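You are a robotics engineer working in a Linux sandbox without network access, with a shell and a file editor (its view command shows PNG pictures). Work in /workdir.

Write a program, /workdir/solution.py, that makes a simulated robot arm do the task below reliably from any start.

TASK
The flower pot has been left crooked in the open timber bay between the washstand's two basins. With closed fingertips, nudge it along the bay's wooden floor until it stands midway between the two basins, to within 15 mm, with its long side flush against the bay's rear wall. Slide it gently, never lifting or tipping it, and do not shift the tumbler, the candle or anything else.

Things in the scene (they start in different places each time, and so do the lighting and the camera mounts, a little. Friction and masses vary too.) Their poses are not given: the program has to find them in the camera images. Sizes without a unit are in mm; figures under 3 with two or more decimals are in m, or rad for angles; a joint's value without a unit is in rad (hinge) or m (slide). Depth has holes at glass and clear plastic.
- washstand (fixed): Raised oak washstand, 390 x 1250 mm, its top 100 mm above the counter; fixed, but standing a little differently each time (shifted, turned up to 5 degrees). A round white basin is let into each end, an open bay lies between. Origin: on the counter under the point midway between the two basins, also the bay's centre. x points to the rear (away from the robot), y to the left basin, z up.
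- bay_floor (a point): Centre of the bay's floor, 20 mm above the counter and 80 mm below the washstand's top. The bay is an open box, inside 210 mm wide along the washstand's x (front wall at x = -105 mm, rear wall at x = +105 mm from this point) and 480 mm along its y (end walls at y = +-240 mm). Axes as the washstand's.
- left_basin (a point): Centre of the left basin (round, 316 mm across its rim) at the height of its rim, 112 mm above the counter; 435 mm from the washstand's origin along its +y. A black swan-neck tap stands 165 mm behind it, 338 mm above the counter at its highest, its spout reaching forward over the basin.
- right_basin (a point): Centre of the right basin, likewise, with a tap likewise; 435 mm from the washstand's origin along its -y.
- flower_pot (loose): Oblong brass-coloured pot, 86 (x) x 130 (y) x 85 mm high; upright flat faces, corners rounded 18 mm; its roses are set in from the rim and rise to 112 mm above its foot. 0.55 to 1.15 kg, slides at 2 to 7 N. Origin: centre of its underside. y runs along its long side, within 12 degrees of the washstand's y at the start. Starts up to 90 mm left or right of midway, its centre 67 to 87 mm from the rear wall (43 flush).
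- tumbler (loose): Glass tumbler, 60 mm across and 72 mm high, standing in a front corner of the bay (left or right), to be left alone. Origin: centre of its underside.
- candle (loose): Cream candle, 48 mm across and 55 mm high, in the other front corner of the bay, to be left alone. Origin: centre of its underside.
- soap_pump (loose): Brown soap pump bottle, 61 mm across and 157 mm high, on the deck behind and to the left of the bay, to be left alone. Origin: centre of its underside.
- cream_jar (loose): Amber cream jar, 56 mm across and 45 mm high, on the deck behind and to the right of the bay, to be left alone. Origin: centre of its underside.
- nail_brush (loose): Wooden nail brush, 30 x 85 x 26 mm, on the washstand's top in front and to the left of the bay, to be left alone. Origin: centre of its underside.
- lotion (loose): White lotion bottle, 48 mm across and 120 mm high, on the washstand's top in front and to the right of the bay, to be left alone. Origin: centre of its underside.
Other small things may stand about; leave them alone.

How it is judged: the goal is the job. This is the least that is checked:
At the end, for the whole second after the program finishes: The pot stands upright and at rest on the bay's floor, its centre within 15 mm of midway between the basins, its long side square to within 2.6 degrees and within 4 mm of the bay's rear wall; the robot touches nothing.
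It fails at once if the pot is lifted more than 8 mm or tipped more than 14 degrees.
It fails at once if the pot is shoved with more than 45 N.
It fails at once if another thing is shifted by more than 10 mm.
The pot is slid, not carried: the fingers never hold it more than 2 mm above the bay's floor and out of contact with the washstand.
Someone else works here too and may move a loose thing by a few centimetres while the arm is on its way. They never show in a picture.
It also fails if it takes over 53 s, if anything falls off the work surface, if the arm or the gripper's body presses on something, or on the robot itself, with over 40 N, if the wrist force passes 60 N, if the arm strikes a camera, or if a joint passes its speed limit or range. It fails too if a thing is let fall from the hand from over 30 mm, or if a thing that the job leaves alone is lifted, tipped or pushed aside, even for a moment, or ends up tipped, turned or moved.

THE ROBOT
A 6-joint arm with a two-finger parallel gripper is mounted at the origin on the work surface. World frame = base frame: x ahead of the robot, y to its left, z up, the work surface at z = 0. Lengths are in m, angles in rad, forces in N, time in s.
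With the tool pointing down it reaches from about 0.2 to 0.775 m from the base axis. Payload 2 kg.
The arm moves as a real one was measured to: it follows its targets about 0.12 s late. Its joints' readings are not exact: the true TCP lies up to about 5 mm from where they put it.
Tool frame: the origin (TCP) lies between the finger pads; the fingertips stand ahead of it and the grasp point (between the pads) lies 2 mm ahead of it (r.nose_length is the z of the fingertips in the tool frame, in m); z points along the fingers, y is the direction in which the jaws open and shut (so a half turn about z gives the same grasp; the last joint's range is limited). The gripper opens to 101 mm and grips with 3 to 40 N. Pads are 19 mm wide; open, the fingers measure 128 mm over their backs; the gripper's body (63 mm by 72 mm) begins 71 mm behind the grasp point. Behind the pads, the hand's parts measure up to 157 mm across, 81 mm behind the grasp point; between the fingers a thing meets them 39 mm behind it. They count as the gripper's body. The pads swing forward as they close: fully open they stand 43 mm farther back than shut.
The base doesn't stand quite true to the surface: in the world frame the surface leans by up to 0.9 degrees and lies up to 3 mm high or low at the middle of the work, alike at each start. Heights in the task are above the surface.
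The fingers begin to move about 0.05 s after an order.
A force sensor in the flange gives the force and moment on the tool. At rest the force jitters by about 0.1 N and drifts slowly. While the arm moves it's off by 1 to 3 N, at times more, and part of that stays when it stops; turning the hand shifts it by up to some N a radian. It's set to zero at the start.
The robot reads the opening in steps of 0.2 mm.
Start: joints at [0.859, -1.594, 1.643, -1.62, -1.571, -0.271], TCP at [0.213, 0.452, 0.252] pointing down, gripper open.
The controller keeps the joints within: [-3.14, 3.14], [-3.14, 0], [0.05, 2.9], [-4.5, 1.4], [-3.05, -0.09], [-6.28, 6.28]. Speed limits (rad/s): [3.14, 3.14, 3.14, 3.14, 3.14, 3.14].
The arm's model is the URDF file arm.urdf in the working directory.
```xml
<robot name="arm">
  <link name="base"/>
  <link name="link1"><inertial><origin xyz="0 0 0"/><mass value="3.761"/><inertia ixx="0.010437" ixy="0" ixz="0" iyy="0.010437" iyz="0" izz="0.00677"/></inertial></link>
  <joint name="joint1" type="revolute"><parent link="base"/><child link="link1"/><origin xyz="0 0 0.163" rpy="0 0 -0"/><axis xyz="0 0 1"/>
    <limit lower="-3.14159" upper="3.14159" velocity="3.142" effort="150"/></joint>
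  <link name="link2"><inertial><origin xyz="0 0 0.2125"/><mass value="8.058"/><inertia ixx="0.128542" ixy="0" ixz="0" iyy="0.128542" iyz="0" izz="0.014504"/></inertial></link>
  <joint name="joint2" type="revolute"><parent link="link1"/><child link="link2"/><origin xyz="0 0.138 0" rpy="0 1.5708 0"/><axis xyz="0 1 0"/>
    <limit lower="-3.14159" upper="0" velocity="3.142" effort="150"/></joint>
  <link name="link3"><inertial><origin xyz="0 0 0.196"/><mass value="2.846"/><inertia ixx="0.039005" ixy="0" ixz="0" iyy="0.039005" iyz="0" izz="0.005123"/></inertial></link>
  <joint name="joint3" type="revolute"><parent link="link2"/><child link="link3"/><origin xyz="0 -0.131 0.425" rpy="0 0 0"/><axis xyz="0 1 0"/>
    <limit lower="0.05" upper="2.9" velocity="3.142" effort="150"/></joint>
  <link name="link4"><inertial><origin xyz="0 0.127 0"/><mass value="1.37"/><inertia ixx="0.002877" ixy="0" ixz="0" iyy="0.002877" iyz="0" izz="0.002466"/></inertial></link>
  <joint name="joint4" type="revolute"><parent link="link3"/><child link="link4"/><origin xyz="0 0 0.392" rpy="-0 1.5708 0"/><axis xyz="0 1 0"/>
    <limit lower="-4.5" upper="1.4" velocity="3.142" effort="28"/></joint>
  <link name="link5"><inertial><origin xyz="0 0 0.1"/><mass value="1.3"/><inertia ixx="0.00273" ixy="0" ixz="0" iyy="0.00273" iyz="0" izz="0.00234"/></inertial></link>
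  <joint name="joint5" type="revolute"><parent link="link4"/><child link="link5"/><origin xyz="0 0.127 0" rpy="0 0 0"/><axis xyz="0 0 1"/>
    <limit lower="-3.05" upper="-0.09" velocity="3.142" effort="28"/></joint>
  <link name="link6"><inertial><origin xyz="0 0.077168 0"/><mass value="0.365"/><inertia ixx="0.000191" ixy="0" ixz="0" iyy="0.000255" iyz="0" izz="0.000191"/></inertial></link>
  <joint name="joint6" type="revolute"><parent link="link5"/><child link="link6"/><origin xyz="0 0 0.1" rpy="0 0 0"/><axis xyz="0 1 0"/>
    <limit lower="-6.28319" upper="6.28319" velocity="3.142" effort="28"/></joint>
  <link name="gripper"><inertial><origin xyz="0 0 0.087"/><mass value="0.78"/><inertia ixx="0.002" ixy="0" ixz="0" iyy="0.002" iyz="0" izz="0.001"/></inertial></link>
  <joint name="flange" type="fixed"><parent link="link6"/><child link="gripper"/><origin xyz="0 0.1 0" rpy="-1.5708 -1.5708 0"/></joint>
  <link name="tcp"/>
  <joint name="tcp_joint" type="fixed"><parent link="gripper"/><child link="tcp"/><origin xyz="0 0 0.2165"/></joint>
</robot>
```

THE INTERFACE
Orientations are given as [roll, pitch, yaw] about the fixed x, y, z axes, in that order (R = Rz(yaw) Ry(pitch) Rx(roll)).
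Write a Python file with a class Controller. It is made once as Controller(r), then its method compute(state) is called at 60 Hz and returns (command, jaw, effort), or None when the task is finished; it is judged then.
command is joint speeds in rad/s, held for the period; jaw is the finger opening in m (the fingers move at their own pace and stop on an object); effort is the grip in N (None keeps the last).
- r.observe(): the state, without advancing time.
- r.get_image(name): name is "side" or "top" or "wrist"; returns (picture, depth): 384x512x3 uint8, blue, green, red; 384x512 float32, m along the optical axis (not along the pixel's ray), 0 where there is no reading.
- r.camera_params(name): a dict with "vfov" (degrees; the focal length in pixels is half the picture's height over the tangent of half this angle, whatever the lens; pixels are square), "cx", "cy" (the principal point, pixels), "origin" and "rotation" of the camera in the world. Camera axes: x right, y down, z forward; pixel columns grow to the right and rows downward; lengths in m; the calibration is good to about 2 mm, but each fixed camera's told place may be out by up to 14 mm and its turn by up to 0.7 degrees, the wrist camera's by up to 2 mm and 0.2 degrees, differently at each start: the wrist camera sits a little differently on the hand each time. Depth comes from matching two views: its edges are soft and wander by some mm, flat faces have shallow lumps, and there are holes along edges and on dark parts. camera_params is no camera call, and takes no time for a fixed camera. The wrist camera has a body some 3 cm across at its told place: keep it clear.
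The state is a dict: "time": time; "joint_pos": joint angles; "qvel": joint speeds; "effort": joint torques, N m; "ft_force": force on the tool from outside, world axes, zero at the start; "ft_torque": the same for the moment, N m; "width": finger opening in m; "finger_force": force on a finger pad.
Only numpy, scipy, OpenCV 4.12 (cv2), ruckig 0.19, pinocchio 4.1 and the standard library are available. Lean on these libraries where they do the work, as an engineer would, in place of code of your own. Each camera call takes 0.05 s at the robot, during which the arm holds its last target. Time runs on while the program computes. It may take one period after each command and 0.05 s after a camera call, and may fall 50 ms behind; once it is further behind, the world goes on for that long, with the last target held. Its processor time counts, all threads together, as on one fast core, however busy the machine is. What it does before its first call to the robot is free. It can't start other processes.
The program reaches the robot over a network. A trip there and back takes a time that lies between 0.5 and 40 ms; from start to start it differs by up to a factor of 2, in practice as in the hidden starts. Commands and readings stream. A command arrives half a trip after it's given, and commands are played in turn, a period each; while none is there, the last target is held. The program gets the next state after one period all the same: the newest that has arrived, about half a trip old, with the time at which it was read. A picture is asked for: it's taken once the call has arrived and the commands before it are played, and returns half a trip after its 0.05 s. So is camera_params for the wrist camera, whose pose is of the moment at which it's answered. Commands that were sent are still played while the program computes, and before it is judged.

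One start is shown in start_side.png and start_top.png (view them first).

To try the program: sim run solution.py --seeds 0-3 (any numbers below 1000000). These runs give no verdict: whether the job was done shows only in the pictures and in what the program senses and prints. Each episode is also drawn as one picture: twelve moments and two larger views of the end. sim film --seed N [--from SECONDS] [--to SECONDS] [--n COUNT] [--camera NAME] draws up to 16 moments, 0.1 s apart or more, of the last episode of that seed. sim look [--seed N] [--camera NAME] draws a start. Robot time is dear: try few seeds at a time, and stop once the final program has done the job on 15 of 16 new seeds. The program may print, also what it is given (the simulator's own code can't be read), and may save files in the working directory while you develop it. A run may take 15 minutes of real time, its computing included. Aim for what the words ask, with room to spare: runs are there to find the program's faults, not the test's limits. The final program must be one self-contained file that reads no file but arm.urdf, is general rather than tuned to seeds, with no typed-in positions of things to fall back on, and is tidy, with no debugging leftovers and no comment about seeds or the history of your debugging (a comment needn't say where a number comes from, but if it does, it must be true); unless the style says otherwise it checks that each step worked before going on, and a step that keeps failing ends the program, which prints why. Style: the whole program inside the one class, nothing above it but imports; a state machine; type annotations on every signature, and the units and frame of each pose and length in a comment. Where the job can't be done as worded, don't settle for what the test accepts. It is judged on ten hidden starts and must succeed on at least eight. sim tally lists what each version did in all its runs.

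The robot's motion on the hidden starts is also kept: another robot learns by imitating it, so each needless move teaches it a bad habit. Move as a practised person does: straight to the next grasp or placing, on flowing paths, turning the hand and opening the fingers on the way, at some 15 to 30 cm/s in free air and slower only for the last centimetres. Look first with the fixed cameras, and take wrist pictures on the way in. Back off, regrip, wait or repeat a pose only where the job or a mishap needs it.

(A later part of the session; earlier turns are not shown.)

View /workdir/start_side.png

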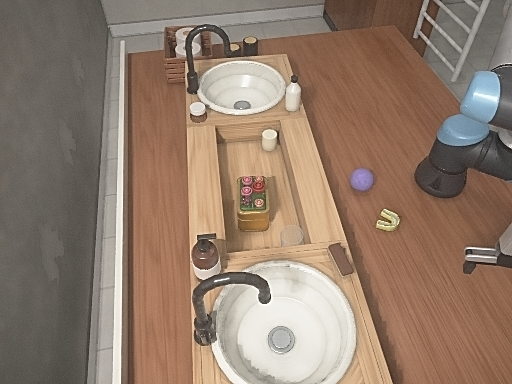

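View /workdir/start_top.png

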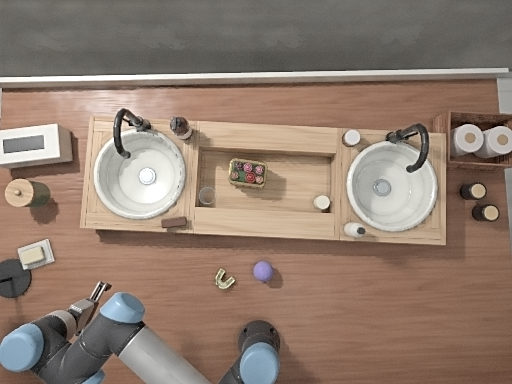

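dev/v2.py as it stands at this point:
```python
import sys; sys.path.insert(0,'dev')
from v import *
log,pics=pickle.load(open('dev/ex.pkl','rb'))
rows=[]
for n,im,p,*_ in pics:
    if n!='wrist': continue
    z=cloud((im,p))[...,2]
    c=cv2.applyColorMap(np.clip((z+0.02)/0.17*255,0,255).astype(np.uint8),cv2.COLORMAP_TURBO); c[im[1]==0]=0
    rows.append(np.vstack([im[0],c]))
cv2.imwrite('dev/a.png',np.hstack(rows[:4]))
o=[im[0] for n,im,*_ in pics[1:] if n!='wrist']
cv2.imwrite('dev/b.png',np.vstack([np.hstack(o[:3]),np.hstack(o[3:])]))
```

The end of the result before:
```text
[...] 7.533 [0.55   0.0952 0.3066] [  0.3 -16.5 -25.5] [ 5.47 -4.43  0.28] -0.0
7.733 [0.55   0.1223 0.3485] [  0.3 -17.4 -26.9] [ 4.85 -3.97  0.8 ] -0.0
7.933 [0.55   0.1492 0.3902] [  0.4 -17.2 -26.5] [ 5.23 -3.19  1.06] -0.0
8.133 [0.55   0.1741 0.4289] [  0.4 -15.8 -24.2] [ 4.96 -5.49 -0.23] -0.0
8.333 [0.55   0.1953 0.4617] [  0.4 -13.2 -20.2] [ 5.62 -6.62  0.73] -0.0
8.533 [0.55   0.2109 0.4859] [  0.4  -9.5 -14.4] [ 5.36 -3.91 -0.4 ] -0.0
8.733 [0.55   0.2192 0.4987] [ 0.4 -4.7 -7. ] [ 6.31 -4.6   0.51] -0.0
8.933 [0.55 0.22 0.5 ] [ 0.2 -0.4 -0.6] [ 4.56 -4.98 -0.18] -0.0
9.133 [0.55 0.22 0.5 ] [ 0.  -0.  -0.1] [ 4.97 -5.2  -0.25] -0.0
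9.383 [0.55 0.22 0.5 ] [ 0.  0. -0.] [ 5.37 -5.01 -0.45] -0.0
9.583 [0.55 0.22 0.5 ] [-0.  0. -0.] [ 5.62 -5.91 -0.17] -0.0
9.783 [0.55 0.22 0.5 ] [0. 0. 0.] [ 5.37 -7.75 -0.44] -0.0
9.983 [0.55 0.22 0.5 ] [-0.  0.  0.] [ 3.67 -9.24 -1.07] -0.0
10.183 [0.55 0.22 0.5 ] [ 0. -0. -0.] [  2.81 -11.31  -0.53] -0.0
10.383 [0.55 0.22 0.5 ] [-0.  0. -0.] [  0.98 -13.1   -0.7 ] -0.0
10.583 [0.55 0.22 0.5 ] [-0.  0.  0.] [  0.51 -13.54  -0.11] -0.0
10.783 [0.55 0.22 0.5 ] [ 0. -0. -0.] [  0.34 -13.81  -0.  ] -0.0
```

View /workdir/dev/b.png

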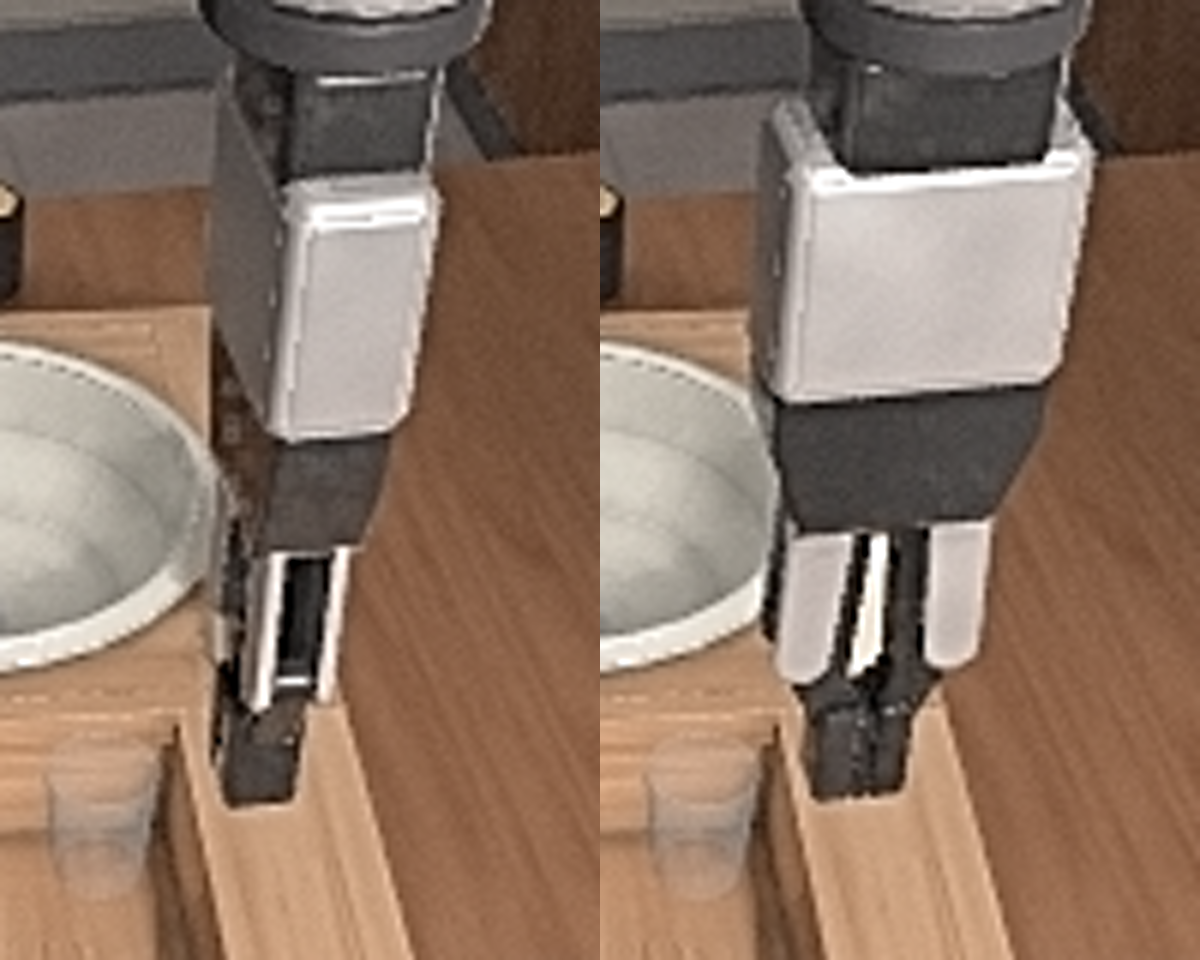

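```bash
cd /workdir; cat > solution.py <<'E'
from collections import deque
from typing import Any, Callable, NamedTuple

import cv2
import numpy as np
import pinocchio as pin
import ruckig
from scipy.interpolate import CubicHermiteSpline
from scipy.optimize import least_squares
from scipy.spatial.transform import Rotation


class Controller:
    """Nudges the flower pot to the middle of the bay's rear wall with closed fingertips.

    A push on one end centres the pot (left out if it is nearly centred); a push on its
    front squares it and seats it on the wall, by feel. A wrist picture plans each push
    and checks the one before.

    States: look -> approach -> descend -> push [-> seat] -> withdraw -> approach ... -> finish

    Units are m, rad, s and N throughout. Frames:
      world  the robot's base frame.
      bay    origin at the bay's centre, x to the rear wall, y to the left basin.
      push   the bay frame turned by a push's heading, so that x is the way of the push.
    A planar pose is [x, y, yaw]. A hand pose is [x, y, z, heading, lean] in the world: the
    point between the fingertips, the way the camera's side of the hand faces, and how far
    the hand leans back from that way. A height is measured up from the washstand's top.
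    """

    class Abort(Exception):
        """The job cannot go on; the message says why."""

    class View(NamedTuple):
        """A depth picture placed in the world."""
        origin: np.ndarray  # camera position, world, m
        rays: np.ndarray  # per pixel: world displacement for 1 m of depth
        points: np.ndarray  # per pixel: world position, m
        valid: np.ndarray  # per pixel: whether there is a reading

    class Leg(NamedTuple):
        """A straight move from rest to rest. Legs that overlap in time add up to a curve."""
        start: float  # on the motion clock, s
        step: np.ndarray  # change of the hand pose
        progress: ruckig.Trajectory  # runs from 0 to 1

    class Push(NamedTuple):
        """A straight stroke of the fingertips."""
        entry: np.ndarray  # hand pose just off the pot
        end: np.ndarray  # hand pose with the pot at its goal

    # The scene: half sizes along the thing's own x and y, radii and heights, m.
    BAY_HALF = np.array([0.105, 0.240])
    POT_HALF = np.array([0.043, 0.065])
    POT_CORNER = 0.018
    DECK_Z = 0.100  # the washstand's top above the counter
    FLOOR_HEIGHT = -0.080
    RIM_HEIGHT = 0.005
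    TUMBLER_HEIGHT = -0.008
    FRICTION_RADIUS = 0.055  # the pot's turning friction moment over its sliding friction

    # The closed hand, m: half sizes along and across the push.
    TIP_HALF = np.array([0.0095, 0.0135])
    KNUCKLE_HALF_WIDTH = 0.027
    LEAN = 0.2  # rad; keeps the gripper's body off the roses
    PUSH_HEIGHT = -0.048  # of the fingertips: low enough that the pot slides and does not tip
    HOVER_HEIGHT = 0.055  # of the fingertips: clear of the roses
    STANDOFF = 0.014  # from the pot as the fingertips come down, where there is room
    CLEARANCE = 0.004  # the least the hand keeps from what it must not touch

    # Headings of the pushes, bay frame, rad.
    FROM_FRONT, FROM_LEFT, FROM_RIGHT = 0.0, -np.pi / 2, np.pi / 2
    MAX_SLANT = 0.3  # sideways travel per unit of travel towards the wall

    # Motion. Limits are [speed, acceleration, jerk].
    PERIOD = 1 / 60
    CAMERA_TIME = 0.05
    FREE_LIMITS = np.array([0.28, 0.9, 6.0])  # m, s
    PUSH_LIMITS = np.array([0.05, 0.3, 3.0])  # m, s
    SEAT_LIMITS = np.array([0.008, 0.3, 3.0])  # m, s
    TURN_LIMITS = np.array([1.7, 6.0, 40.0])  # rad, s
    MAX_JOINT_SPEED = 2.7  # rad/s
    BLEND = 0.3  # overlap of two legs in free air, s
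    SEAT_RANGE = 0.004  # the wall is felt for from this far before where it was seen, m
    SEAT_OVERRUN = 0.010  # and to this far beyond, m

    # Forces, N.
    BUMP_FORCE = 8.0
    STOP_FORCE = 13.0

    # What counts as done, as measured by the wrist camera.
    CENTRE_TOLERANCE = 0.010  # m
    GAP_TOLERANCE = 0.003  # m
    YAW_TOLERANCE = np.radians(2.0)

    MAX_APPROACHES = 7
    TIME_LIMIT = 48.0  # s
    MIN_EDGE = 20  # edge pixels that it takes to place a side

    def __init__(self, r: Any) -> None:
        cv2.setNumThreads(1)
        self.r = r
        self.model = pin.buildModelFromUrdf("arm.urdf")
        self.data = self.model.createData()
        self.tcp = self.model.getFrameId("tcp")
        self.state: Callable[[], None] | None = self.look
        self.sensed: dict[str, Any] = {}
        self.forces: deque[np.ndarray] = deque(maxlen=12)  # the latest readings, world
        self.force_zero = np.zeros(3)  # world
        self.mount = np.eye(4)  # wrist camera pose, tool frame
        self.lenses: dict[str, np.ndarray] = {}  # per pixel rays at 1 m depth, camera frame

        self.joints = np.zeros(6)  # commanded angles
        self.clock = 0.0  # motion played so far, s
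        self.anchor = np.zeros(5)  # hand pose to which the running legs add
        self.legs: list[Controller.Leg] = []

        self.deck = np.array([0.0, 0.0, self.DECK_Z])  # top's plane, world: z = deck . [x, y, 1]
        self.bay = np.zeros(3)  # planar pose, world
        self.pot = np.zeros(3)  # planar pose, bay frame
        self.clutter = np.empty((0, 2))  # xy of the other things in the bay, bay frame
        self.end_wall_seen = False  # by the wrist camera
        self.survey_time = np.inf  # when to picture an end wall, motion clock

        self.heading = self.FROM_FRONT
        self.stroke = self.Push(np.zeros(5), np.zeros(5))
        self.seated = False  # the last push ended firmly against something
        self.approaches = 0

    def compute(self, state: dict[str, Any]) -> tuple[np.ndarray, float, float] | None:
        """Runs the current state, then plays one period of motion with the fingers shut."""
        self.sensed = state
        self.forces.append(np.array(state["ft_force"]))
        try:
            if state["time"] > self.TIME_LIMIT:
                raise self.Abort("out of time")
            self.state()
            return None if self.state is None else (self.play(), 0.0, 20.0)
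        except self.Abort as reason:
            print(f"Stopped: {reason}.")
            return None

    # ---------------------------------------------------------------- states

    def look(self) -> None:
        """Finds the bay and the pot with the top camera and sets off."""
        self.joints = np.array(self.sensed["joint_pos"])
        tool = self.tool_pose(self.joints)
        tip = tool[:3, 3] + self.r.nose_length * tool[:3, 2]
        self.anchor = np.r_[tip, np.arctan2(tool[1, 0], tool[0, 0]), 0.0]
        self.mount = np.linalg.inv(tool) @ self.told_pose("wrist")
        for _ in range(3):
            if self.find_scene(self.take_view("top")):
                self.begin_approach(self.next_heading())
                return
        raise self.Abort("the top camera does not show the bay with the pot in it")

    def begin_approach(self, heading: float) -> None:
        """Heads for the point above the start of a push (heading: bay frame)."""
        self.approaches += 1
        if self.approaches > self.MAX_APPROACHES:
            raise self.Abort(f"the pot is still not in place after {self.MAX_APPROACHES} "
                             f"approaches: {self.describe_pot()}")
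        self.heading = heading
        self.move(self.above(self.plan_push()[0].entry), self.FREE_LIMITS, self.BLEND)
        if not self.end_wall_seen:
            self.survey_time = self.best_survey_time()
        self.state = self.approach

    def approach(self) -> None:
        """Travels above the bay; on arriving, looks at the pot again and plans the push."""
        if self.clock >= self.survey_time:
            self.survey_time = np.inf
            self.place_bay(self.take_view("wrist"))
        if self.time_left() > self.BLEND - 0.05:
            return
        if not self.inspect() or not self.end_wall_seen:
            self.look_again()
        elif not self.heading_serves():
            self.begin_approach(self.next_heading())
        else:
            self.stroke, has_room = self.plan_push()
            if not has_room:
                raise self.Abort(f"no room for the fingers beside the pot: {self.describe_pot()}")
            self.move(self.above(self.stroke.entry), self.FREE_LIMITS, np.inf)
            self.move(self.stroke.entry, self.FREE_LIMITS, self.BLEND - 0.05)
            self.zero_force()
            self.state = self.descend

    def look_again(self) -> None:
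        """Rises for a wider view, after a picture that did not show enough."""
        overview = self.hand_pose(np.array([-0.04, 0.0]), 0.2, self.FROM_FRONT)
        self.move(overview, self.FREE_LIMITS, self.BLEND)
        self.state = self.overview

    def overview(self) -> None:
        """Finds the pot and the bay's ends from high above."""
        if self.time_left() > 0:
            return
        if not self.inspect() or not self.end_wall_seen:
            raise self.Abort("the wrist camera does not show the bay with the pot in it")
        self.judge()

    def descend(self) -> None:
        """Lowers the fingertips beside the pot, giving way if they land on something."""
        if self.force()[2] > self.BUMP_FORCE:
            print("The fingers met something on the way down.")
            self.halt()
            self.seated = False
            self.move(self.above(self.anchor), self.FREE_LIMITS, 0.0)
            self.state = self.withdraw
        elif self.time_left() < 0.1:
            self.zero_force()
            end = self.stroke.end
            if self.heading == self.FROM_FRONT:
                end = self.advanced(end, -self.SEAT_RANGE)
            self.move(end, self.PUSH_LIMITS, np.inf)
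            self.state = self.push

    def push(self) -> None:
        """Slides the pot, stopping early if it resists."""
        if self.resistance() > self.STOP_FORCE:
            self.begin_withdrawal(firm=True)
        elif self.heading == self.FROM_FRONT and self.time_left() < 0.12:
            self.move(self.advanced(self.stroke.end, self.SEAT_OVERRUN), self.SEAT_LIMITS, np.inf)
            self.state = self.seat
        elif self.time_left() == 0:
            self.begin_withdrawal(firm=False)

    def seat(self) -> None:
        """Creeps on until the rear wall is felt through the pot."""
        firm = self.resistance() > self.STOP_FORCE
        if firm or self.time_left() == 0:
            self.begin_withdrawal(firm)

    def begin_withdrawal(self, firm: bool) -> None:
        """Eases off the pot and rises out of the bay."""
        self.halt()
        self.seated = firm and self.heading == self.FROM_FRONT
        off = self.advanced(self.anchor, -0.012)
        self.move(off, self.FREE_LIMITS, 0.0)
        self.move(self.above(off), self.FREE_LIMITS, 0.25)
        if self.heading != self.FROM_FRONT and not firm:
            self.pot[1:] = 0.0  # as planned; the next approach measures it
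            self.begin_approach(self.FROM_FRONT)
        else:
            self.state = self.withdraw

    def withdraw(self) -> None:
        """Looks at the result near the top of the way out."""
        if self.time_left() > 0.1:
            return
        if self.inspect():
            self.judge()
        else:
            self.look_again()

    def judge(self) -> None:
        """Finishes if the pot is in place, or else goes for another push."""
        if (self.seated and abs(self.pot[1]) < self.CENTRE_TOLERANCE
                and abs(self.pot[2]) < self.YAW_TOLERANCE and self.gap() < self.GAP_TOLERANCE):
            self.state = self.finish
        else:
            self.begin_approach(self.next_heading())

    def finish(self) -> None:
        """Lets the arm come to rest."""
        if self.time_left() == 0 and np.abs(self.sensed["qvel"]).max() < 0.03:
            print(f"Done: {self.describe_pot()}.")
            self.state = None

    # -------------------------------------------------------------- planning

    def gap(self) -> float:
        """How far the pot's centre is from standing flush, along the bay's x, m."""
        return self.BAY_HALF[0] - self.POT_HALF[0] - self.pot[0]

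    def describe_pot(self) -> str:
        return (f"pot {self.pot[1] * 1000:+.1f} mm from midway, {self.gap() * 1000:.1f} mm from "
                f"flush, turned {np.degrees(self.pot[2]):+.1f} degrees")

    def off_centre(self) -> float:
        """How far from midway a push from the front alone would leave the pot, m."""
        return abs(self.pot[1]) - self.MAX_SLANT * max(self.gap(), 0.0)

    def next_heading(self) -> float:
        """The push that the pot needs next, bay frame."""
        if self.off_centre() < 0.003:
            return self.FROM_FRONT
        return self.FROM_LEFT if self.pot[1] > 0 else self.FROM_RIGHT

    def heading_serves(self) -> bool:
        """Whether the push that the hand has come for is still of use."""
        if self.heading == self.FROM_FRONT:
            return self.off_centre() < 0.007
        return -self.pot[1] * np.sin(self.heading) > 0.004

    def plan_push(self) -> tuple[Push, bool]:
        """Plans the stroke that takes the pot to its goal and squares it on the way.

        A pot that travels by d under a finger at r from its centre turns by
        (r x d) / FRICTION_RADIUS^2. The flat fingertips keep it square once it is.
        Also returns whether the hand has room there. Vectors here are in the push frame.
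        """
        to_bay = self.turn(self.heading)
        if self.heading == self.FROM_FRONT:
            depth, width = self.POT_HALF
            reach = max(self.gap(), 0.001)
            travel = np.array([reach, np.clip(-self.pot[1], -self.MAX_SLANT * reach,
                                              self.MAX_SLANT * reach)])
        else:
            width, depth = self.POT_HALF
            travel = np.array([max(abs(self.pot[1]), 0.001), 0.0])
        centre, yaw = self.pot[:2] @ to_bay, self.pot[2]

        # Where on the face the middle of the fingertips should be; their corner touches first.
        corner = np.array([self.TIP_HALF[0], np.copysign(self.TIP_HALF[1], yaw)])
        in_line = -depth * travel[1] / travel[0]
        lever = yaw * (self.FRICTION_RADIUS ** 2 / travel[0] + depth / 2)
        best = in_line + np.copysign(max(abs(lever) - self.TIP_HALF[1], 0.0), yaw)
        flat = width - self.POT_CORNER - self.TIP_HALF[1]
        best = np.clip(best, -flat, flat)

        options = []
        for offset in sorted([best, *np.linspace(-flat, flat, 13)], key=lambda s: abs(s - best)):
            contact = np.array([-depth, offset + corner[1]])
            end_yaw = self.yaw_after(yaw, contact, travel)
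            touch = centre + self.turn(yaw) @ contact - corner
            end = centre + travel + self.turn(end_yaw) @ contact - corner
            room = self.room_behind(touch)
            standoff = np.clip(room / 2, self.CLEARANCE, self.STANDOFF)
            entry = touch - standoff * (end - touch) / np.linalg.norm(end - touch)
            options.append((entry, end, room))
            if room > 2 * self.STANDOFF:
                break
        entry, end, room = max(options, key=lambda o: min(o[2], 3 * self.CLEARANCE))
        poses = [self.hand_pose(to_bay @ p, self.PUSH_HEIGHT, self.heading) for p in (entry, end)]
        return self.Push(*poses), room > 2 * self.CLEARANCE

    def yaw_after(self, yaw: float, contact: np.ndarray, travel: np.ndarray) -> float:
        """The pot's yaw after it travels (push frame) under a contact point (turned with it)."""
        if self.heading == self.FROM_FRONT:
            return 0.0
        lever = self.turn(yaw / 2) @ contact
        turned = (lever[0] * travel[1] - lever[1] * travel[0]) / self.FRICTION_RADIUS ** 2
        return float(np.clip(yaw + turned, min(yaw, 0.0), max(yaw, 0.0)))

    def room_behind(self, tip: np.ndarray) -> float:
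        """Free length behind the leaning hand with its fingertips at tip (push frame), m."""
        to_bay = self.turn(self.heading)
        half = np.abs(self.BAY_HALF @ to_bay)
        if abs(tip[1]) + self.KNUCKLE_HALF_WIDTH + self.CLEARANCE > half[1]:
            return 0.0
        things = self.clutter @ to_bay - tip
        in_lane = np.abs(things[:, 1]) < self.KNUCKLE_HALF_WIDTH + self.CLEARANCE
        behind = -things[in_lane & (things[:, 0] < self.TIP_HALF[0]), 0]
        back = self.TIP_HALF[0] - self.PUSH_HEIGHT * np.tan(self.LEAN)
        return behind.min(initial=tip[0] + half[0]) - back

    def best_survey_time(self) -> float:
        """The moment of the planned motion at which the wrist camera sees most of an end wall."""
        across = np.linspace(-self.BAY_HALF[0], self.BAY_HALF[0], 15)
        walls = np.array([self.hand_pose(np.array([x, side * self.BAY_HALF[1]]), 0.0, 0.0)[:3]
                          for x in across for side in (-1, 1)])
        times = self.clock + np.arange(0.0, self.time_left(), 0.1)
        scores = []
        for time in times:
            camera = self.tool_pose_for(self.planned_pose(time)) @ self.mount
            local = (walls - camera[:3, 3]) @ camera[:3, :3]
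            right, down = local[:, 0] / local[:, 2], local[:, 1] / local[:, 2]
            margin = np.minimum(0.75 - np.abs(right), np.minimum(down + 0.58, 0.1 - down))
            scores.append(np.clip(margin, 0.0, 0.2).sum())
        return times[np.argmax(scores)] + 0.12  # the arm runs this late

    # ------------------------------------------------------------ perception

    def told_pose(self, camera: str) -> np.ndarray:
        """A camera's 4x4 pose in the world; notes its lens on the way."""
        params = self.r.camera_params(camera)
        if camera not in self.lenses:
            focal = 192 / np.tan(np.radians(params["vfov"]) / 2)
            rows, columns = np.mgrid[:384, :512]
            self.lenses[camera] = np.dstack([(columns - params["cx"]) / focal,
                                             (rows - params["cy"]) / focal,
                                             np.ones(rows.shape)]).astype(np.float32)
        return pin.SE3(pin.rpy.rpyToMatrix(*params["rotation"]),
                       np.array(params["origin"])).homogeneous

    def take_view(self, camera: str) -> View:
        """Takes a depth picture. The wrist camera's pose is that at the exposure."""
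        before = self.r.observe()
        depth = self.r.get_image(camera)[1]
        if camera == "wrist":
            states = before, self.r.observe()
            times, angles, speeds = ([s[key] for s in states] for key in ("time", "joint_pos", "qvel"))
            joints = CubicHermiteSpline(times, angles, speeds)(times[1] - self.CAMERA_TIME)
            pose = self.tool_pose(joints) @ self.mount
        else:
            pose = self.told_pose(camera)
        pose = pose.astype(np.float32)
        rays = cv2.transform(self.lenses[camera], pose[:3, :3])
        points = cv2.transform(self.lenses[camera] * depth[..., None], pose[:3])
        return self.View(pose[:3, 3], rays, points, depth > 0)

    def find_scene(self, view: View) -> bool:
        """Finds the bay as the hollow of its size in the washstand's top, then the pot in it."""
        self.fit_deck(view, (0.04, 0.02, 0.01, 0.006))
        low = (view.valid & (self.heights(view.points) < -0.015)).astype(np.uint8)
        low = cv2.morphologyEx(low, cv2.MORPH_CLOSE, np.ones((3, 3), np.uint8))
        for contour in cv2.findContours(low, cv2.RETR_LIST, cv2.CHAIN_APPROX_SIMPLE)[0]:
            if cv2.contourArea(contour) < 1000:
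                continue
            outline = self.on_level(view, view.rays[contour[:, 0, 1], contour[:, 0, 0]], 0.0)
            centre, size, degrees = cv2.minAreaRect(outline.astype(np.float32))
            if np.abs(np.sort(size) - 2 * self.BAY_HALF).max() < 0.04:
                self.bay = np.r_[centre, np.radians((degrees + 45) % 90 - 45)]
                self.fit_bay(view, 0.015)
                return self.fit_pot(view, 0.02)
        return False

    def place_bay(self, view: View) -> None:
        """Corrects the washstand's top and the bay's pose from a wrist picture."""
        self.fit_deck(view, (0.025, 0.01, 0.004, 0.003))
        self.end_wall_seen |= self.fit_bay(view, 0.006)

    def inspect(self) -> bool:
        """Measures the bay, the pot and what else stands there; False if the pot is not seen."""
        view = self.take_view("wrist")
        self.place_bay(view)
        if not self.fit_pot(view, 0.008):
            return False
        self.find_clutter(view)
        return True

    def heights(self, points: np.ndarray) -> np.ndarray:
        """Heights of world points, m."""
        a, b, c = self.deck.tolist()
        return points[..., 2] - (a * points[..., 0] + b * points[..., 1] + c)

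    def on_level(self, view: View, rays: np.ndarray, height: float) -> np.ndarray:
        """World xy at which rays of a view pass a height."""
        up = np.r_[-self.deck[:2], 1.0]
        depths = (height - self.heights(view.origin)) / (rays @ up)
        return view.origin[:2] + depths[:, None] * rays[:, :2]

    def fit_deck(self, view: View, bands: tuple[float, ...]) -> None:
        """Fits the plane of the washstand's top to the points in ever thinner bands (m) about it."""
        points = view.points[::4, ::4][view.valid[::4, ::4]].astype(float)
        for band in bands:
            heights = self.heights(points)
            near = np.abs(heights) < band
            if near.sum() < 300:
                return
            self.deck[2] += np.median(heights[near])
            near = points[np.abs(self.heights(points)) < band]
            self.deck = np.linalg.lstsq(np.c_[near[:, :2], np.ones(len(near))], near[:, 2])[0]

    def edges(self, view: View, top: float, drop: float) -> tuple[np.ndarray, np.ndarray]:
        """Points where a surface at height top falls away by drop (m).

        Returns their xy and their unit normals towards the low side, in the bay frame.
        Outlines of taller things, such as the roses and the hand, are left out.
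        """
        heights = np.where(view.valid, self.heights(view.points), np.float32(-1))
        high = heights > top - drop
        side = cv2.GaussianBlur(np.float32(2) * high - view.valid, (7, 7), 1.5)
        slope_u, slope_v = cv2.Sobel(side, -1, 1, 0, scale=1 / 8), cv2.Sobel(side, -1, 0, 1, scale=1 / 8)
        slope = cv2.magnitude(slope_u, slope_v)
        tall = cv2.dilate(heights, np.ones((9, 9), np.uint8)) > top + 1.5 * drop
        edge = (np.abs(side) < slope / 2) & (slope > 0.2) & ~tall
        rows, columns = np.nonzero(edge[4:-4, 4:-4])
        pixels = rows + 4, columns + 4
        downhill = -np.c_[slope_u[pixels], slope_v[pixels]] / slope[pixels][:, None]
        downhill = downhill @ np.array([view.rays[0, 1], view.rays[1, 0]] - view.rays[0, 0])
        rays = view.rays[pixels] + downhill * (side[pixels] / slope[pixels])[:, None]
        points = self.on_level(view, rays, top - drop / 2)
        normals = self.on_level(view, rays + downhill, top - drop / 2) - points
        normals /= np.linalg.norm(normals, axis=1, keepdims=True)
        return self.relative(points, self.bay), normals @ self.turn(self.bay[2])

    def fit_bay(self, view: View, drop: float) -> bool:
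        """Moves the bay's pose onto the walls that a view shows; True if one is an end wall."""
        points, normals = self.edges(view, 0.0, drop)
        near = np.all(np.abs(points) < self.BAY_HALF + 0.04, axis=1)
        walls = [near & (np.abs(points[:, axis]) > self.BAY_HALF[axis] - 0.04)
                 & (normals[:, axis] * np.sign(points[:, axis]) < -0.85) for axis in (0, 1)]
        seen = [wall.sum() > 2 * self.MIN_EDGE for wall in walls]

        def misfit(pose: np.ndarray) -> np.ndarray:
            beyond = np.abs(self.relative(points[near], pose)) - self.BAY_HALF
            parts = [beyond[walls[axis][near], axis] for axis in (0, 1) if seen[axis]]
            return np.concatenate([*parts, 0.01 * pose])  # what is not seen stays as it was

        shift = least_squares(misfit, np.zeros(3), loss="soft_l1", f_scale=0.001, ftol=1e-4).x
        self.bay += np.r_[self.turn(self.bay[2]) @ shift[:2], shift[2]]
        return bool(seen[1])

    def fit_pot(self, view: View, drop: float) -> bool:
        """Fits the pot's outline to its rim; False if a view shows too little of it."""
        points, normals = self.edges(view, self.RIM_HEIGHT, drop)
        inside = np.all(np.abs(points) < self.BAY_HALF - drop / 2 - 0.002, axis=1)
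        points, normals = points[inside], normals[inside]
        yaw = np.angle(np.sum((normals @ [1, 1j]) ** 4)) / 4
        squared, facing = points @ self.turn(yaw), normals @ self.turn(yaw)
        centre = np.zeros(2)
        for axis in (0, 1):
            face = np.abs(facing[:, axis]) > 0.9
            if face.sum() < self.MIN_EDGE:
                return False
            centre[axis] = np.median(squared[face, axis] - np.sign(facing[face, axis]) * self.POT_HALF[axis])
        fit = least_squares(lambda pose: self.outside_pot(points, pose), np.r_[self.turn(yaw) @ centre, yaw],
                            loss="soft_l1", f_scale=0.001, ftol=1e-4)
        if np.median(np.abs(fit.fun)) > drop / 3:
            return False
        self.pot = fit.x
        return True

    def outside_pot(self, points: np.ndarray, pose: np.ndarray) -> np.ndarray:
        """Signed distance of xy points from the outline of a pot at a planar pose, m."""
        beyond = np.abs(self.relative(points, pose)) - (self.POT_HALF - self.POT_CORNER)
        return (np.linalg.norm(np.maximum(beyond, 0), axis=1) + np.minimum(beyond.max(axis=1), 0)
                - self.POT_CORNER)

    def find_clutter(self, view: View) -> None:
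        """Notes what else stands in the bay: solid things by their height, glass by its holes."""
        heights = self.heights(view.points)
        solid = view.valid & (heights > self.PUSH_HEIGHT - 0.01) & (heights < -0.01)
        solid, glass = (cv2.morphologyEx(mask.astype(np.uint8), cv2.MORPH_OPEN, np.ones((9, 9), np.uint8))
                        [::3, ::3] > 0 for mask in (solid, ~view.valid))
        points = np.vstack([view.points[::3, ::3][solid][:, :2],
                            self.on_level(view, view.rays[::3, ::3][glass], self.PUSH_HEIGHT)])
        points = self.relative(points, self.bay)
        free = np.all(np.abs(points) < self.BAY_HALF - 0.008, axis=1)
        self.clutter = points[free & (self.outside_pot(points, self.pot) > 0.012)]

    def zero_force(self) -> None:
        """Takes the latest readings as no contact; the sensor's zero shifts as the hand turns."""
        self.force_zero = np.mean(self.forces, axis=0)

    def force(self) -> np.ndarray:
        """Contact force on the hand, world."""
        return (self.forces[-1] + self.forces[-2]) / 2 - self.force_zero

    def resistance(self) -> float:
        """Size of the level part of the contact force."""
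        return float(np.linalg.norm(self.force()[:2]))

    # -------------------------------------------------------------- geometry

    @staticmethod
    def turn(angle: float) -> np.ndarray:
        """The 2x2 rotation by an angle."""
        cos, sin = np.cos(angle), np.sin(angle)
        return np.array([[cos, -sin], [sin, cos]])

    def relative(self, points: np.ndarray, pose: np.ndarray) -> np.ndarray:
        """The xy points as seen from a planar pose given in their frame."""
        return (points - pose[:2]) @ self.turn(pose[2])

    def hand_pose(self, tip: np.ndarray, height: float, heading: float) -> np.ndarray:
        """The hand pose for fingertips at xy and a heading in the bay frame, at a height."""
        xy = self.bay[:2] + self.turn(self.bay[2]) @ tip
        return np.r_[xy, self.deck @ np.r_[xy, 1.0] + height, self.bay[2] + heading, self.LEAN]

    def above(self, pose: np.ndarray) -> np.ndarray:
        """A hand pose raised to the hover height."""
        return np.r_[pose[:2], self.deck @ np.r_[pose[:2], 1.0] + self.HOVER_HEIGHT, pose[3:]]

    def advanced(self, pose: np.ndarray, distance: float) -> np.ndarray:
        """A hand pose moved along its heading by a distance, m."""
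        return pose + distance * np.r_[np.cos(pose[3]), np.sin(pose[3]), 0.0, 0.0, 0.0]

    def tool_pose_for(self, pose: np.ndarray) -> np.ndarray:
        """The TCP's 4x4 world pose for a hand pose."""
        rotation = pin.rpy.rpyToMatrix(np.pi, -pose[4], pose[3])
        return pin.SE3(rotation, pose[:3] - self.r.nose_length * rotation[:, 2]).homogeneous

    def tool_pose(self, joints: np.ndarray) -> np.ndarray:
        """The TCP's 4x4 world pose for joint angles."""
        pin.framesForwardKinematics(self.model, self.data, joints)
        return self.data.oMf[self.tcp].homogeneous

    # ---------------------------------------------------------------- motion

    def move(self, goal: np.ndarray, limits: np.ndarray, overlap: float) -> None:
        """Adds a leg to a hand pose, starting overlap (s) before the planned motion ends."""
        step = goal - self.planned_pose(np.inf)
        length, angle = np.linalg.norm(step[:3]), np.linalg.norm(step[3:])
        speed, acceleration, jerk = np.minimum(limits / max(length, 1e-4),
                                               self.TURN_LIMITS / max(angle, 1e-3))
        wanted, progress = ruckig.InputParameter(1), ruckig.Trajectory(1)
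        wanted.current_position, wanted.target_position = [0.0], [1.0]
        wanted.max_velocity, wanted.max_acceleration, wanted.max_jerk = [speed], [acceleration], [jerk]
        ruckig.Ruckig(1).calculate(wanted, progress)
        self.legs.append(self.Leg(self.clock + max(self.time_left() - overlap, 0.0), step, progress))

    def halt(self) -> None:
        """Drops the rest of the planned motion."""
        self.anchor, self.legs = self.planned_pose(self.clock), []

    def time_left(self) -> float:
        """Duration of the motion still planned, s."""
        return max([0.0] + [leg.start + leg.progress.duration - self.clock for leg in self.legs])

    def planned_pose(self, time: float) -> np.ndarray:
        """The hand pose at a time on the motion clock."""
        pose = self.anchor.copy()
        for leg in self.legs:
            elapsed = min(max(time - leg.start, 0.0), leg.progress.duration)
            pose += leg.step * leg.progress.at_time(elapsed)[0][0]
        return pose

    def play(self) -> np.ndarray:
        """Advances the motion by a period and returns the joint speeds for it, rad/s."""
        self.clock += self.PERIOD
        goal = self.tool_pose_for(self.planned_pose(self.clock))
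        joints = self.joints.copy()
        for _ in range(3):
            tool = self.tool_pose(joints)
            error = np.r_[goal[:3, 3] - tool[:3, 3], pin.log3(goal[:3, :3] @ tool[:3, :3].T)]
            jacobian = pin.computeFrameJacobian(self.model, self.data, joints, self.tcp,
                                                pin.LOCAL_WORLD_ALIGNED)
            joints += np.linalg.solve(jacobian, error)
        if np.any(joints < self.model.lowerPositionLimit) or np.any(joints > self.model.upperPositionLimit):
            raise self.Abort("the hand's path is out of the arm's reach")
        speeds = (joints - self.joints) / self.PERIOD
        speeds /= max(1.0, np.abs(speeds).max() / self.MAX_JOINT_SPEED)
        self.joints = self.joints + speeds * self.PERIOD
        return speeds
E
sed -i '/import Rotation/d' solution.py
cat > dev/off.py <<'E'
import sys,pickle,glob,time,numpy as np,cv2; sys.path.insert(0,'.')
from solution import Controller
np.set_printoptions(precision=4,suppress=True,linewidth=160)
class R:
    nose_length=0.017
    def observe(s): return s.st.pop(0) if len(s.st)>1 else s.st[0]
    def get_image(s,n): return s.d[n][0]
    def camera_params(s,n): return s.d[n][1]
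if __name__=='__main__':
  for f in sorted(glob.glob('dev/g_*')):
    r=R(); r.d=pickle.load(open(f,'rb')); r.st=[r.d['st']]; c=Controller(r); t=time.time(); c.compute(r.d['st']); print(time.time()-t,c.deck,c.bay,c.describe_pot(),c.heading,c.survey_time,c.time_left())
  log,pics=pickle.load(open('dev/ex.pkl','rb'))
  for ct in (0.05,0.025,0):
    r=R(); r.d=pickle.load(open('dev/g_0_930.pkl','rb')); r.st=[r.d['st']]; r.d['top']=pics[0][1:3]; c=Controller(r); c.CAMERA_TIME=ct; c.compute(r.d['st']); print('top',c.deck,c.bay,c.describe_pot())
    for n,im,p,a,b,cc,k in pics:
        if n!='wrist': continue
        r.d[n]=(im,p); r.st=[a,b]; t=time.time(); ok=c.inspect(); print(round(time.time()-t,3),ok,c.end_wall_seen,c.deck,c.bay,c.describe_pot(),len(c.clutter))
E
OMP_NUM_THREADS=1 python3 dev/off.py
```

```text
0.06548929214477539 [-0.008  -0.0062  0.1158] [ 0.5612 -0.0146 -0.0774] pot +41.4 mm from midway, 29.8 mm from flush, turned -9.1 degrees -1.5707963267948966 1.7200000000000002 2.3354256584974196
0.04834413528442383 [-0.0176 -0.0162  0.1144] [ 0.544  -0.0317  0.0206] pot -15.3 mm from midway, 38.9 mm from flush, turned -9.2 degrees 1.5707963267948966 1.62 2.9095999291916685
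0.03501415252685547 [-0.0216  0.0005  0.1089] [0.5479 0.0591 0.0811] pot -14.6 mm from midway, 35.1 mm from flush, turned -0.7 degrees 1.5707963267948966 1.3200000000000003 2.6651741171752708
0.038115739822387695 [-0.0156 -0.0061  0.1133] [ 0.5705 -0.0196 -0.0948] pot +75.0 mm from midway, 25.2 mm from flush, turned +3.6 degrees -1.5707963267948966 1.7200000000000002 2.2882108877966045
top [-0.0156 -0.0061  0.1133] [ 0.5705 -0.0196 -0.0948] pot +75.0 mm from midway, 25.2 mm from flush, turned +3.6 degrees
0.016 False True [-0.007  -0.0019  0.1066] [ 0.5655 -0.0183 -0.084 ] pot +75.0 mm from midway, 25.2 mm from flush, turned +3.6 degrees 0
0.017 True True [-0.0041 -0.004   0.1053] [ 0.5674 -0.0208 -0.0836] pot +75.5 mm from midway, 28.5 mm from flush, turned +5.0 degrees 187
0.014 True True [-0.0035 -0.0039  0.1048] [ 0.5682 -0.0206 -0.0809] pot +75.9 mm from midway, 29.6 mm from flush, turned +5.2 degrees 340
0.02 True True [-0.0051 -0.0039  0.1061] [ 0.5677 -0.0234 -0.0608] pot +75.1 mm from midway, 28.7 mm from flush, turned +4.9 degrees 44
0.02 True True [-0.0071 -0.0062  0.1075] [ 0.5633 -0.0235 -0.0823] pot +76.8 mm from midway, 27.4 mm from flush, turned +5.2 degrees 463
top [-0.0156 -0.0061  0.1133] [ 0.5705 -0.0196 -0.0948] pot +75.0 mm from midway, 25.2 mm from flush, turned +3.6 degrees
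0.015 False True [-0.0044 -0.003   0.1058] [ 0.5593 -0.0266 -0.1235] pot +75.0 mm from midway, 25.2 mm from flush, turned +3.6 degrees 0
0.018 True True [-0.0041 -0.004   0.1053] [ 0.5673 -0.0207 -0.0837] pot +75.5 mm from midway, 28.5 mm from flush, turned +5.0 degrees 187
0.017 True True [-0.0035 -0.0039  0.1048] [ 0.5682 -0.0206 -0.0809] pot +75.9 mm from midway, 29.6 mm from flush, turned +5.2 degrees 340
0.022 True True [-0.0049 -0.0041  0.1065] [ 0.5715 -0.0284 -0.0227] pot +75.1 mm from midway, 28.7 mm from flush, turned +4.9 degrees 44
0.021 True True [-0.0071 -0.0062  0.1075] [ 0.5633 -0.0235 -0.0823] pot +76.8 mm from midway, 27.4 mm from flush, turned +5.2 degrees 463
top [-0.0156 -0.0061  0.1133] [ 0.5705 -0.0196 -0.0948] pot +75.0 mm from midway, 25.2 mm from flush, turned +3.6 degrees
0.015 False True [-0.0022 -0.0042  0.105 ] [ 0.5538 -0.0336 -0.1584] pot +75.0 mm from midway, 25.2 mm from flush, turned +3.6 degrees 0
0.019 True True [-0.0041 -0.004   0.1053] [ 0.5674 -0.0208 -0.0837] pot +75.5 mm from midway, 28.5 mm from flush, turned +5.0 degrees 187
0.018 True True [-0.0035 -0.0039  0.1048] [ 0.5682 -0.0206 -0.0809] pot +75.9 mm from midway, 29.6 mm from flush, turned +5.2 degrees 340
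0.021 True True [-0.0047 -0.0044  0.1068] [ 0.5749 -0.0328  0.011 ] pot +75.1 mm from midway, 28.7 mm from flush, turned +4.9 degrees 44
0.021 True True [-0.0071 -0.0062  0.1075] [ 0.5633 -0.0235 -0.0823] pot +76.8 mm from midway, 27.4 mm from flush, turned +5.2 degrees 463
```

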